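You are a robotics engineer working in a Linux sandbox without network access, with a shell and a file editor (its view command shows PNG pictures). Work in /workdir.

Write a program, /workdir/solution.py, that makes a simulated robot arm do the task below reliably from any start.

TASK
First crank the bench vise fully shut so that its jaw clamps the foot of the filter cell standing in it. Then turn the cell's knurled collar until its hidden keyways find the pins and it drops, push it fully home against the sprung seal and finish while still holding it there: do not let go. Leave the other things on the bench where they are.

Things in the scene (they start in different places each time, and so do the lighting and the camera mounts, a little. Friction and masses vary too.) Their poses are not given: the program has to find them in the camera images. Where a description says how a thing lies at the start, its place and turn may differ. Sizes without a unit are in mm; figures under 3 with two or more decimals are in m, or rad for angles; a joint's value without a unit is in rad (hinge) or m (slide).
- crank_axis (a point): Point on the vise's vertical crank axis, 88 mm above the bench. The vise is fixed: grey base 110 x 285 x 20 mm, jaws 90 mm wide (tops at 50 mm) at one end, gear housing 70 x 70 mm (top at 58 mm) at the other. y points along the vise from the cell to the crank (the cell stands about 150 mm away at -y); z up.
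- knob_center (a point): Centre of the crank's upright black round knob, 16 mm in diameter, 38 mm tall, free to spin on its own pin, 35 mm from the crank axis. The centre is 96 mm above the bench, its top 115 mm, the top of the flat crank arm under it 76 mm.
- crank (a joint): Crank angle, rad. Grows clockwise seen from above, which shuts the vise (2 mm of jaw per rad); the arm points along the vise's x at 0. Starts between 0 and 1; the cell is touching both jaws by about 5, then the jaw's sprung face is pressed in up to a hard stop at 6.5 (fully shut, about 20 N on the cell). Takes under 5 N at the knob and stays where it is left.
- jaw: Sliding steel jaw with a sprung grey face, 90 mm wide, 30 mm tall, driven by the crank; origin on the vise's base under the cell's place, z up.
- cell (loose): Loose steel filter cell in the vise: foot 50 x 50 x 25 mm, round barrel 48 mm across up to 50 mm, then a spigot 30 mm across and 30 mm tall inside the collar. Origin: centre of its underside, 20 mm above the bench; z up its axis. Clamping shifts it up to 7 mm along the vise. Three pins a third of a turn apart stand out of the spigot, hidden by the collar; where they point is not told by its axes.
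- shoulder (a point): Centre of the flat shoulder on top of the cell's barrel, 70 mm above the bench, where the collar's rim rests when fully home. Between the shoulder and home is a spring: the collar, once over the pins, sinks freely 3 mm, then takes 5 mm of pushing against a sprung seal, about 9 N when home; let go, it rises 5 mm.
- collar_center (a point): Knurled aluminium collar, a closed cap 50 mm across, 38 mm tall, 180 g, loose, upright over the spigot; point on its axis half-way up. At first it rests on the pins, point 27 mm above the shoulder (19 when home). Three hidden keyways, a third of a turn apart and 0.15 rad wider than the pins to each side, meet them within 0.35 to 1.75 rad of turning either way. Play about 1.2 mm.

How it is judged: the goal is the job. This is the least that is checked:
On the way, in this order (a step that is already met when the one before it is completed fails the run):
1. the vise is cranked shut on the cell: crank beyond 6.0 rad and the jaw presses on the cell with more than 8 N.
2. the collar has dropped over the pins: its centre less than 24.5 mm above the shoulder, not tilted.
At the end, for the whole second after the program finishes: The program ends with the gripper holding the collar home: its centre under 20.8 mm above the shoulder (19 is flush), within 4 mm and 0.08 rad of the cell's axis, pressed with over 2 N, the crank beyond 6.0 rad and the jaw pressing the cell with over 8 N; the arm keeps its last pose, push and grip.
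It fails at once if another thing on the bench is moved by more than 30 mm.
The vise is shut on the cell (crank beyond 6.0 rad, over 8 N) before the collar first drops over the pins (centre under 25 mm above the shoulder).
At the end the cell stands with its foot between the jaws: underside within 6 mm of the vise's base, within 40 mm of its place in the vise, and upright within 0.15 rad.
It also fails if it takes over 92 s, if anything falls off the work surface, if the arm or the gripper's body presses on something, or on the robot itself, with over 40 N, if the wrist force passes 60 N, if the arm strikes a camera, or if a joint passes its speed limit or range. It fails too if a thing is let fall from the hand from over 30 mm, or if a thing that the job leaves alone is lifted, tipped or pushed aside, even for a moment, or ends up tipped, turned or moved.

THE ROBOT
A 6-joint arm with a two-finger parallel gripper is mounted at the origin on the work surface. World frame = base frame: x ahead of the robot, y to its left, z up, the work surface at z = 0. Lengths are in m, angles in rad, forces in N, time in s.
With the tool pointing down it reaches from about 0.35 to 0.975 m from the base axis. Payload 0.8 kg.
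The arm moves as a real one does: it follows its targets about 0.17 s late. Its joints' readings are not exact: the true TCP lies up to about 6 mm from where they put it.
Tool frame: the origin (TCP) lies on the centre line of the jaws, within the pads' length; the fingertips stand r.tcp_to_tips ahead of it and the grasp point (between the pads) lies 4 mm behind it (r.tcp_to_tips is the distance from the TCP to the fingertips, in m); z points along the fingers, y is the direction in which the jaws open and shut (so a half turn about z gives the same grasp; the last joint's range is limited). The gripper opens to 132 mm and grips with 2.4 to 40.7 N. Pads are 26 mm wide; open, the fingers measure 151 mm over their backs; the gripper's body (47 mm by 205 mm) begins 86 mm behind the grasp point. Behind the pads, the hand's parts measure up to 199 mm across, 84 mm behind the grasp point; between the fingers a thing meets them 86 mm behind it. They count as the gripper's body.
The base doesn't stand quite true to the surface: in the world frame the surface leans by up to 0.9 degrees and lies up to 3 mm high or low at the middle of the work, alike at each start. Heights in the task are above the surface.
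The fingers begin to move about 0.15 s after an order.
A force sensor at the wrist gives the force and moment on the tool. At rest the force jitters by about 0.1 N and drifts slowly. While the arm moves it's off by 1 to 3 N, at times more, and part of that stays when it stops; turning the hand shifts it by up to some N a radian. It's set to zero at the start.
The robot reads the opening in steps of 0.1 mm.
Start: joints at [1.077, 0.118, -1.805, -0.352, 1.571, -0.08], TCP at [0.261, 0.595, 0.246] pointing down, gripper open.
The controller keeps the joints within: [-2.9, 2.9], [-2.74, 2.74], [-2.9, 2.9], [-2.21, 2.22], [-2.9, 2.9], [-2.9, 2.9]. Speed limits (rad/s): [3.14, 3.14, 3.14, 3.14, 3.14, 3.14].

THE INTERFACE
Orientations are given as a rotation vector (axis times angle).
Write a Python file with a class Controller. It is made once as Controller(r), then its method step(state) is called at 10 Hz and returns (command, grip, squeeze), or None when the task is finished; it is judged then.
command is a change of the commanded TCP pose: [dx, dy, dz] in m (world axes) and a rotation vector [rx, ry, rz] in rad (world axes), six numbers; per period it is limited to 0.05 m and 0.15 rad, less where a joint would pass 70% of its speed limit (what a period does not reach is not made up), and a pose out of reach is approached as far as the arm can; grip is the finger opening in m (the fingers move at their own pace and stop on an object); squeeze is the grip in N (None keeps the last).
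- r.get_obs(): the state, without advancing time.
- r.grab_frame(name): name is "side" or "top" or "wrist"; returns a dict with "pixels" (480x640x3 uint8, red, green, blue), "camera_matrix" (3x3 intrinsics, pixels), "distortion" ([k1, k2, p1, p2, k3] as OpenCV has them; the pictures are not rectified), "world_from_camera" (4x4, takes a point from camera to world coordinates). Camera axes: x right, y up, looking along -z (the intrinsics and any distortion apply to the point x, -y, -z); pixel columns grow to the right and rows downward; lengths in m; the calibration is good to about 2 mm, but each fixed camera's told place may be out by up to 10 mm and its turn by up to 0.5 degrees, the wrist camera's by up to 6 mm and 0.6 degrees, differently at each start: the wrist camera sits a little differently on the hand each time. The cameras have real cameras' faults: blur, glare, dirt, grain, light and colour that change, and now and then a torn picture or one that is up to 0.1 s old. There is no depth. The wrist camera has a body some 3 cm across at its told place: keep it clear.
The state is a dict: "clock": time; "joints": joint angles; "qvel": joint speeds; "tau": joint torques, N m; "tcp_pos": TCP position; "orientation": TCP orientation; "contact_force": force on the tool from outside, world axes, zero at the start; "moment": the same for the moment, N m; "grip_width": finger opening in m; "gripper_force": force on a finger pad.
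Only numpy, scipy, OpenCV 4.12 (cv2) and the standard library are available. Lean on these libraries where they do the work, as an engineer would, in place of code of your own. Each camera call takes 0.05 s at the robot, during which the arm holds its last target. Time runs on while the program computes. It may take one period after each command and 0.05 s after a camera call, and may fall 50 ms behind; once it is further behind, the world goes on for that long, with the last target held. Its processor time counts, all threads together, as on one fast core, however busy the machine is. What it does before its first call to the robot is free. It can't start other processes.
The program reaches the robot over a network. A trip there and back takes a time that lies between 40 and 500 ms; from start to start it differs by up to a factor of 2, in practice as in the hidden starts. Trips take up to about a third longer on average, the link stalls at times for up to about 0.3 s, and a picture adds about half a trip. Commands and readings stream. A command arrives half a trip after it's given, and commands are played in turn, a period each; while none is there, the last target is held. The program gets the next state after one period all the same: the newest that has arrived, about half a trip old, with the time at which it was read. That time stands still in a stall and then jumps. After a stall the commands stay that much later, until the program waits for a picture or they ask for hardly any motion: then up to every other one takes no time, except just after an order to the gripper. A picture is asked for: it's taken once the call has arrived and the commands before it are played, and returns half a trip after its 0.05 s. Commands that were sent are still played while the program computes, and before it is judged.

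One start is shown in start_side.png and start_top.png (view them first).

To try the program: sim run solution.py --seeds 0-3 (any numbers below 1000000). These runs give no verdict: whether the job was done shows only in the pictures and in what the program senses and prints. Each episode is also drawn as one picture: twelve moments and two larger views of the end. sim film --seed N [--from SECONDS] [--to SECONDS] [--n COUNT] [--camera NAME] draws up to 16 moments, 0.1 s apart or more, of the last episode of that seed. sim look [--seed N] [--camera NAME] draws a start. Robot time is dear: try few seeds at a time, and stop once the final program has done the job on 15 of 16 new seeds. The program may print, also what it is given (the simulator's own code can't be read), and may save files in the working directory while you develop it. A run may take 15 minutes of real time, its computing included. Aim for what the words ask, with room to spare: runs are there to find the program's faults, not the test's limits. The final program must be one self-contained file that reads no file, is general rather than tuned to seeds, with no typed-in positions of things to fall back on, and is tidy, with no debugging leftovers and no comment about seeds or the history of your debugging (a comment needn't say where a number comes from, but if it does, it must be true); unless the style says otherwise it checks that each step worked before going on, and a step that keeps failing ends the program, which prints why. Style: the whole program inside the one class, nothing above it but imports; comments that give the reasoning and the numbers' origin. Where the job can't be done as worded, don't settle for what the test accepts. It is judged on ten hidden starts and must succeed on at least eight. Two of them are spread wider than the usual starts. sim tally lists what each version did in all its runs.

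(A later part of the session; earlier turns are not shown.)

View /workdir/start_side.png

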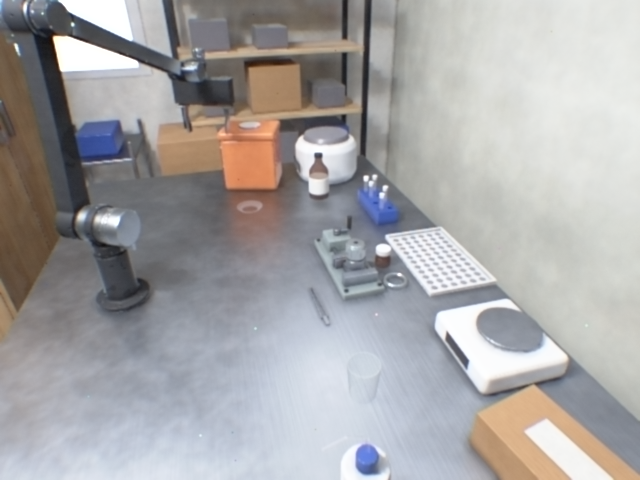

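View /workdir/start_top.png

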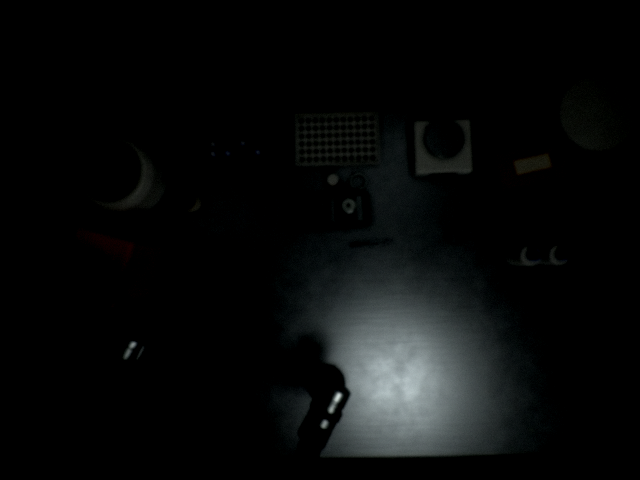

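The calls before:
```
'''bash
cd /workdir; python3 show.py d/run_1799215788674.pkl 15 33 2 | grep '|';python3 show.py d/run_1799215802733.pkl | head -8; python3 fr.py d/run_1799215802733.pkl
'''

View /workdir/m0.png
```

```text
15.2  525.2  198.4   94.8 0.39 |    0.4    0.1    0.5 | -0.000 -0.000 -0.000 |    0.2   -0.4   -0.4 |  -0.05  -0.00  -0.00 38.2 0
15.4  525.2  198.4   94.8 0.39 |    0.2    0.7    0.5 |  0.000 -0.000  0.001 |    0.6   -0.3   -0.7 |  -0.06  -0.06  -0.01 15.7 15
15.6  525.0  196.7   94.8 0.39 |    0.4    2.5    0.5 |  0.000 -0.000  0.001 |    0.6   -0.3   -0.7 |  -0.03  -0.07  -0.02 15.7 15
15.8  524.2  193.3   94.8 0.39 |    1.2    5.9    0.5 |  0.000 -0.000  0.001 |    0.6   -0.1   -0.7 |  -0.04  -0.08   0.00 15.7 15
16.0  523.1  189.9   94.8 0.39 |    2.3    9.2    0.4 |  0.001 -0.001  0.005 |    1.1   -0.1    0.8 |  -0.01  -0.17  -0.01 15.7 15
16.2  521.7  186.7   94.8 0.39 |    3.5   12.1    0.5 |  0.009 -0.002  0.006 |    4.7    1.6   -0.9 |   0.24  -0.90  -0.01 15.7 15
16.4  520.0  183.7   94.8 0.39 |    4.1    9.6    0.5 |  0.005 -0.002  0.004 |    4.5    0.8   -0.2 |   0.21  -0.86  -0.02 15.7 15
16.6  518.0  180.8   94.8 0.39 |    4.1    7.0    0.5 |  0.002 -0.001  0.001 |    4.0    1.3   -0.4 |   0.17  -0.71  -0.03 15.7 15
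16.8  515.7  178.2   94.8 0.39 |    4.3    5.8    0.4 |  0.002  0.000  0.000 |    2.7    0.8    1.2 |   0.16  -0.58  -0.01 15.7 15
17.0  513.1  175.8   94.8 0.39 |    4.6    5.1    0.4 |  0.001  0.001  0.000 |    3.4    1.1    1.4 |   0.16  -0.55  -0.01 15.7 15
17.2  510.4  173.7   94.8 0.39 |    5.2    4.7    0.4 |  0.000  0.001  0.000 |    3.3    0.8    1.0 |   0.16  -0.52  -0.01 15.7 15
17.4  507.4  171.8   94.8 0.39 |    5.5    4.1    0.4 |  0.000  0.001  0.000 |    2.4    1.1    1.6 |   0.15  -0.51  -0.02 15.7 15
17.6  504.2  170.3   94.8 0.39 |    5.8    3.5    0.3 | -0.000  0.001  0.001 |    2.6    0.6    1.0 |   0.15  -0.51  -0.01 15.7 15
17.8  501.0  169.1   94.8 0.39 |    6.1    3.0    0.3 | -0.000  0.001  0.001 |    2.7    0.8    0.6 |   0.15  -0.51  -0.01 15.7 15
18.0  497.6  168.2   94.8 0.39 |    6.3    2.3    0.3 | -0.000  0.001  0.001 |    3.0    0.8    0.6 |   0.15  -0.52  -0.02 15.7 15
18.2  494.1  167.6   94.8 0.39 |    6.6    1.8    0.3 | -0.000  0.001  0.001 |    2.7    0.8    1.0 |   0.15  -0.51  -0.00 15.7 15
18.4  490.6  167.4   94.8 0.39 |    6.5    1.1    0.2 | -0.000  0.001  0.001 |    2.8    0.7    0.5 |   0.16  -0.52  -0.01 15.7 15
18.6  487.1  167.6   94.8 0.39 |    6.7    0.4    0.2 | -0.000  0.001  0.001 |    3.4    0.8   -0.3 |   0.16  -0.55  -0.01 15.7 15
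18.8  483.7  168.1   94.8 0.39 |    6.5   -0.3    0.2 |  0.001  0.001  0.001 |    3.2    1.2   -0.4 |   0.20  -0.58  -0.00 15.7 15
19.0  480.3  169.0   94.8 0.39 |    6.5   -1.0    0.1 |  0.004  0.002 -0.001 |    3.4    2.1   -1.4 |   0.33  -0.64  -0.01 15.7 15
19.2  477.0  170.1   94.8 0.39 |    6.4   -1.7    0.1 |  0.004  0.002 -0.001 |    3.9    2.6   -1.9 |   0.44  -0.71  -0.01 15.7 15
19.4  473.8  171.6   94.8 0.39 |    6.3   -2.3    0.1 |  0.002  0.001 -0.001 |    4.2    2.4   -2.4 |   0.47  -0.81  -0.02 15.7 15
19.6  470.8  173.5   94.8 0.39 |    6.0   -2.9    0.1 |  0.001  0.001 -0.000 |    4.8    2.7   -3.2 |   0.51  -0.89  -0.01 15.7 15
19.8  468.0  175.6   94.8 0.39 |    5.5   -3.5    0.0 |  0.000  0.001 -0.000 |    5.8    3.1   -3.9 |   0.53  -1.00  -0.01 15.7 15
20.0  465.5  177.9   94.8 0.39 |    5.3   -4.1    0.0 | -0.000  0.001 -0.000 |    6.0    2.6   -4.5 |   0.56  -1.14  -0.00 15.7 15
20.2  463.1  180.5   94.8 0.39 |    5.1   -4.9   -0.0 | -0.001  0.000 -0.000 |    6.8    2.7   -5.3 |   0.60  -1.28  -0.02 15.7 15
20.4  461.1  183.4   94.8 0.39 |    4.8   -5.7   -0.0 | -0.002 -0.000 -0.001 |    7.8    3.0   -6.2 |   0.61  -1.44   0.01 15.7 15
20.6  459.3  186.4   94.8 0.39 |    4.7   -6.7   -0.0 | -0.004 -0.001 -0.001 |    8.5    3.0   -6.8 |   0.61  -1.58   0.00 15.7 15
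20.8  457.9  189.6   94.8 0.39 |    4.5   -7.9   -0.0 | -0.006 -0.002 -0.002 |    8.7    2.5   -7.5 |   0.59  -1.67   0.01 15.7 15
21.0  456.8  192.9   94.8 0.39 |    5.0  -10.4   -0.0 | -0.005 -0.002 -0.007 |    9.7    2.9   -8.0 |   0.67  -1.85   0.00 15.7 15
21.2  456.0  196.3   94.8 0.39 |    5.5  -13.4   -0.0 | -0.007 -0.003 -0.012 |   10.1    2.4   -7.3 |   0.61  -1.84   0.01 15.7 15
21.4  455.5  199.8   94.8 0.39 |    5.1  -15.4   -0.1 | -0.012 -0.004 -0.013 |    8.8    1.5   -5.7 |   0.42  -1.53   0.02 15.7 15
21.6  455.5  203.3   94.8 0.39 |    4.2  -17.3   -0.1 | -0.019 -0.006 -0.014 |    7.5    0.6   -5.2 |   0.38  -1.40   0.03 15.7 15
21.8  455.7  206.8   94.8 0.39 |    3.1  -19.1   -0.1 | -0.024 -0.007 -0.015 |    8.3    0.4   -5.4 |   0.36  -1.40   0.04 15.7 15
22.0  456.3  210.2   94.8 0.39 |    1.5  -20.4   -0.1 | -0.027 -0.008 -0.015 |    8.2   -0.4   -6.0 |   0.33  -1.47   0.04 15.7 15
22.2  457.3  213.6   94.8 0.39 |   -0.0  -21.7   -0.3 | -0.031 -0.008 -0.016 |    3.3   -2.5    0.4 |  -0.10  -0.42   0.01 15.7 15
22.4  458.5  216.8   94.8 0.39 |   -2.8  -16.2   -0.5 | -0.020 -0.002 -0.009 |   -4.3   -2.8    6.8 |  -0.58   0.93  -0.03 15.7 15
22.6  460.1  220.0   94.8 0.39 |   -4.2  -12.6   -0.5 | -0.014 -0.000 -0.005 |   -4.0   -3.0    5.9 |  -0.43   0.85  -0.01 15.7 15
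22.8  462.0  222.9   94.8 0.39 |   -5.2  -11.1   -0.5 | -0.011  0.000 -0.004 |   -3.9   -2.0    5.5 |  -0.38   0.81  -0.01 15.7 15
23.0  464.2  225.6   94.8 0.39 |   -6.0   -9.8   -0.5 | -0.011  0.000 -0.003 |   -3.2   -1.8    4.5 |  -0.33   0.69  -0.02 15.7 15
23.2  466.7  228.1   94.8 0.39 |   -6.0   -7.5   -0.5 | -0.007  0.002 -0.001 |   -3.5   -1.5    4.3 |  -0.35   0.64  -0.01 15.7 15
23.4  469.4  230.4   94.8 0.39 |   -5.7   -5.4   -0.4 | -0.004  0.002  0.000 |   -2.5   -1.8    3.7 |  -0.35   0.56   0.01 15.7 15
23.6  472.3  232.3   94.8 0.39 |   -5.7   -4.3   -0.4 | -0.002  0.002  0.000 |   -3.4   -1.7    2.7 |  -0.34   0.51  -0.02 15.7 15
23.8  475.3  234.0   94.8 0.39 |   -6.1   -3.7   -0.3 | -0.001  0.002  0.000 |   -2.6   -1.6    1.8 |  -0.33   0.49  -0.01 15.7 15
24.0  478.6  235.4   94.8 0.39 |   -6.3   -3.0   -0.3 | -0.001  0.002  0.000 |   -2.5   -1.5    1.8 |  -0.33   0.47  -0.01 15.7 15
24.2  481.9  236.4   94.8 0.39 |   -6.5   -2.3   -0.2 | -0.001  0.002  0.000 |   -2.6   -1.4    1.2 |  -0.33   0.46   0.01 15.7 15
24.4  485.3  237.1   94.8 0.39 |   -6.8   -1.6   -0.2 | -0.001  0.002  0.000 |   -2.2   -1.3    1.0 |  -0.31   0.46  -0.00 15.7 15
24.6  488.8  237.4   94.8 0.39 |   -6.8   -0.9   -0.2 | -0.001  0.001  0.000 |   -2.3   -1.5    0.3 |  -0.34   0.46   0.00 15.7 15
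24.8  492.3  237.4   94.8 0.39 |   -7.1   -0.1   -0.1 | -0.002  0.000  0.001 |   -2.1   -1.5   -0.2 |  -0.38   0.46  -0.02 15.7 15
25.0  495.8  237.0   94.8 0.39 |   -6.8    0.6   -0.1 | -0.001  0.001  0.000 |   -2.4   -1.7   -0.4 |  -0.38   0.49  -0.01 15.7 15
25.2  499.2  236.3   94.8 0.39 |   -6.7    1.3   -0.0 | -0.000  0.001  0.000 |   -1.9   -1.8   -0.7 |  -0.38   0.50  -0.01 15.7 15
25.4  502.6  235.3   94.8 0.39 |   -6.6    2.0    0.0 |  0.000  0.001  0.000 |   -2.7   -1.4   -0.7 |  -0.36   0.53  -0.00 15.7 15
25.6  505.8  233.9   94.8 0.39 |   -6.4    2.7    0.1 |  0.001  0.001  0.000 |   -2.6   -1.4   -1.1 |  -0.35   0.56  -0.01 15.7 15
25.8  508.8  232.2   94.8 0.39 |   -6.3    3.4    0.1 |  0.001  0.001  0.000 |   -2.8   -1.8   -0.8 |  -0.37   0.59  -0.00 15.7 15
26.0  511.7  230.2   94.8 0.39 |   -6.2    4.2    0.1 |  0.000  0.001  0.001 |   -3.2   -1.9   -0.6 |  -0.39   0.65   0.00 15.7 15
26.2  514.4  228.0   94.8 0.39 |   -5.7    4.9    0.1 | -0.000  0.001  0.002 |   -3.9   -1.7   -0.2 |  -0.43   0.78  -0.00 15.7 15
26.4  516.8  225.5   94.8 0.39 |   -5.5    5.7    0.1 | -0.001  0.001  0.003 |   -4.4   -2.3    0.1 |  -0.49   0.92  -0.02 15.7 15
26.6  519.0  222.7   94.8 0.39 |   -5.5    6.8    0.1 | -0.001  0.001  0.004 |   -4.9   -2.2    0.4 |  -0.52   1.05  -0.02 15.7 15
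26.8  520.9  219.8   94.8 0.39 |   -5.6    8.3    0.1 | -0.002  0.002  0.006 |   -6.4   -3.0    1.3 |  -0.60   1.24  -0.01 15.7 15
27.0  522.4  216.6   94.8 0.39 |   -5.6    9.7    0.1 |  0.000  0.002  0.007 |   -6.2   -2.5    1.5 |  -0.53   1.27  -0.00 15.7 15
27.2  523.7  213.4   94.8 0.39 |   -5.2   11.0    0.1 |  0.004  0.003  0.008 |   -6.3   -1.6    1.8 |  -0.47   1.26  -0.01 15.7 15
27.4  524.6  210.0   94.8 0.39 |   -5.1   13.0    0.2 |  0.010  0.005  0.008 |   -6.4   -1.3    1.1 |  -0.46   1.26  -0.00 15.7 15
27.4  525.2  206.5   94.8 0.39 |   -5.4   16.1    0.2 |  0.012  0.006  0.008 |   -5.9   -1.2    1.2 |  -0.44   1.21   0.01 15.7 15
27.8  525.4  203.1   94.8 0.39 |   -3.9   16.5    0.3 |  0.018  0.007  0.010 |   -4.6    0.4   -0.7 |  -0.17   0.85   0.00 15.7 15
28.0  525.3  199.6   94.8 0.39 |   -2.6   17.6    0.3 |  0.020  0.007  0.010 |   -3.7    1.9   -0.9 |   0.04   0.75   0.01 15.7 15
28.2  524.9  196.1   94.8 0.39 |    0.1   14.6    0.3 |  0.016  0.006  0.005 |   -5.6    1.9    0.4 |   0.10   1.13   0.01 15.7 15
28.4  524.1  192.7   94.8 0.39 |    1.5   15.6    0.2 |  0.019  0.008  0.005 |   -7.3    1.9    1.2 |   0.12   1.48   0.02 15.7 15
28.6  522.9  189.4   94.8 0.39 |    2.9   16.1    0.3 |  0.021  0.008  0.006 |   -6.4    2.7   -1.0 |   0.26   1.20   0.01 15.7 15
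28.8  521.4  186.2   94.8 0.39 |    4.4   15.9    0.4 |  0.021  0.007  0.006 |   -4.5    3.4   -2.7 |   0.38   0.69  -0.00 15.7 15
29.0  519.7  183.2   94.8 0.39 |    5.7   14.8    0.5 |  0.019  0.005  0.005 |   -1.0    4.1   -5.1 |   0.53   0.17  -0.01 15.7 15
29.2  518.7  181.8   94.8 0.39 |    5.3   11.3    0.9 |  0.018  0.000  0.001 |    6.1    7.1  -11.5 |   1.16  -1.33  -0.04 15.7 15
29.4  518.7  181.8   94.8 0.39 |    4.7   11.1    1.3 |  0.030 -0.002 -0.007 |   13.4   10.6  -17.2 |   1.81  -2.64  -0.08 15.8 15
29.6  518.7  181.8   94.8 0.39 |    4.4   11.1    1.6 |  0.035 -0.003 -0.007 |   16.4   12.2  -19.3 |   2.05  -3.21  -0.11 15.8 15
29.8  518.7  181.8   94.8 0.39 |    4.4   11.0    1.6 |  0.035 -0.003 -0.006 |   16.5   12.4  -19.6 |   2.08  -3.26  -0.12 15.8 15
30.0  518.7  181.8   94.8 0.39 |    4.4   11.0    1.6 |  0.035 -0.003 -0.006 |   16.6   12.4  -19.5 |   2.09  -3.26  -0.12 15.8 15
30.2  519.2  182.9   94.8 0.39 |    3.9    9.9    1.6 |  0.035 -0.003 -0.006 |   16.7   12.4  -19.6 |   2.08  -3.27  -0.12 15.8 15
30.4  522.1  188.7   94.8 0.39 |    1.0    4.1    1.6 |  0.035 -0.003 -0.006 |   16.6   12.5  -19.6 |   2.08  -3.26  -0.11 15.8 15
30.5  524.0  192.5   94.8 0.39 |   -0.9    0.3    1.6 |  0.035 -0.003 -0.008 |   16.7   12.5  -19.5 |   2.08  -3.26  -0.11 15.8 15
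30.8  524.0  192.5   94.8 0.39 |   -0.6    0.5    1.3 |  0.024 -0.003 -0.013 |   11.2    8.6  -14.4 |   1.50  -2.16  -0.04 15.8 15
31.0  524.0  192.5   94.8 0.39 |   -0.9   -1.9    1.2 |  0.009 -0.003 -0.014 |   -2.2    2.6   -1.3 |   0.52   0.27   0.00 20.3 2
31.2  524.0  192.5   94.8 0.39 |    5.3   -9.5    4.6 | -0.010 -0.014 -0.016 |    0.7   -1.2   -0.7 |  -0.03  -0.02   0.00 46.8 0
31.4  524.0  192.5   94.8 0.39 |    2.8   -4.3    2.2 |  0.004 -0.004 -0.011 |    0.6    0.1   -0.8 |   0.03   0.01   0.01 47.9 0
31.6  524.0  192.5  110.4 0.39 |    0.2    1.1  -14.6 | -0.001 -0.002  0.002 |   -0.3   -0.8   -0.8 |  -0.05  -0.01  -0.00 48.0 0
31.8  524.0  192.5  139.3 0.39 |   -1.3    0.9  -44.1 | -0.004  0.007  0.003 |    0.5   -0.3   -1.3 |  -0.05  -0.04  -0.00 48.0 0
32.0  524.0  192.5  154.8 0.39 |    0.8   -1.5  -39.3 | -0.002  0.004 -0.003 |    2.1   -1.0    0.1 |  -0.04  -0.03  -0.01 48.0 0
32.2  510.2  172.2  161.8 0.36 |   15.2   20.0  -19.5 |  0.001  0.001  0.025 |    1.0   -0.0   -0.9 |  -0.04  -0.01  -0.01 48.0 0
32.4  481.9  130.4  176.2 0.31 |   40.2   59.6  -20.3 |  0.002  0.001  0.078 |    0.5    0.0   -2.2 |  -0.02   0.01  -0.01 52.4 0
32.6  458.4   95.7  188.1 0.26 |   47.0   73.7  -17.0 |  0.004 -0.007  0.100 |    1.2    0.6   -0.6 |  -0.01   0.01  -0.01 90.6 0
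32.8  454.5   90.0  190.0 0.26 |   27.7   36.6   -4.4 |  0.002 -0.011  0.050 |    2.3   -0.8   -1.2 |  -0.05   0.00  -0.02 127.6 0
33.0  454.5   90.0  190.0 0.26 |    8.9    6.9    5.3 | -0.001 -0.013  0.008 |    0.2   -0.1   -0.2 |  -0.04   0.02  -0.01 131.9 0
2.7 search None
4.4 search None
6.2 search None
8.5 search {'hub': array([0.3482, 0.2795, 0.08  ]), 'dot': array([0.4304, 0.1585, 0.116 ])}
11.3 discs {'hub': array([-2.2, -3.6]), 'dot': array([-1.4, -5.1])}
11.3 adj 2 2 [ 0.      0.0001 -0.      0.     -0.     -0.    ] [0.3461 0.276  0.08   0.429  0.1535 0.116 ]
13.4 discs {'hub': array([1.4, 1.5]), 'dot': array([0.4, 2.7])}
13.4 adj 4 4 [ 0.0023 -0.0003 -0.0011 -0.0011  0.0022  0.0012] [0.3484 0.2749 0.0822 0.43   0.1553 0.1203]
```

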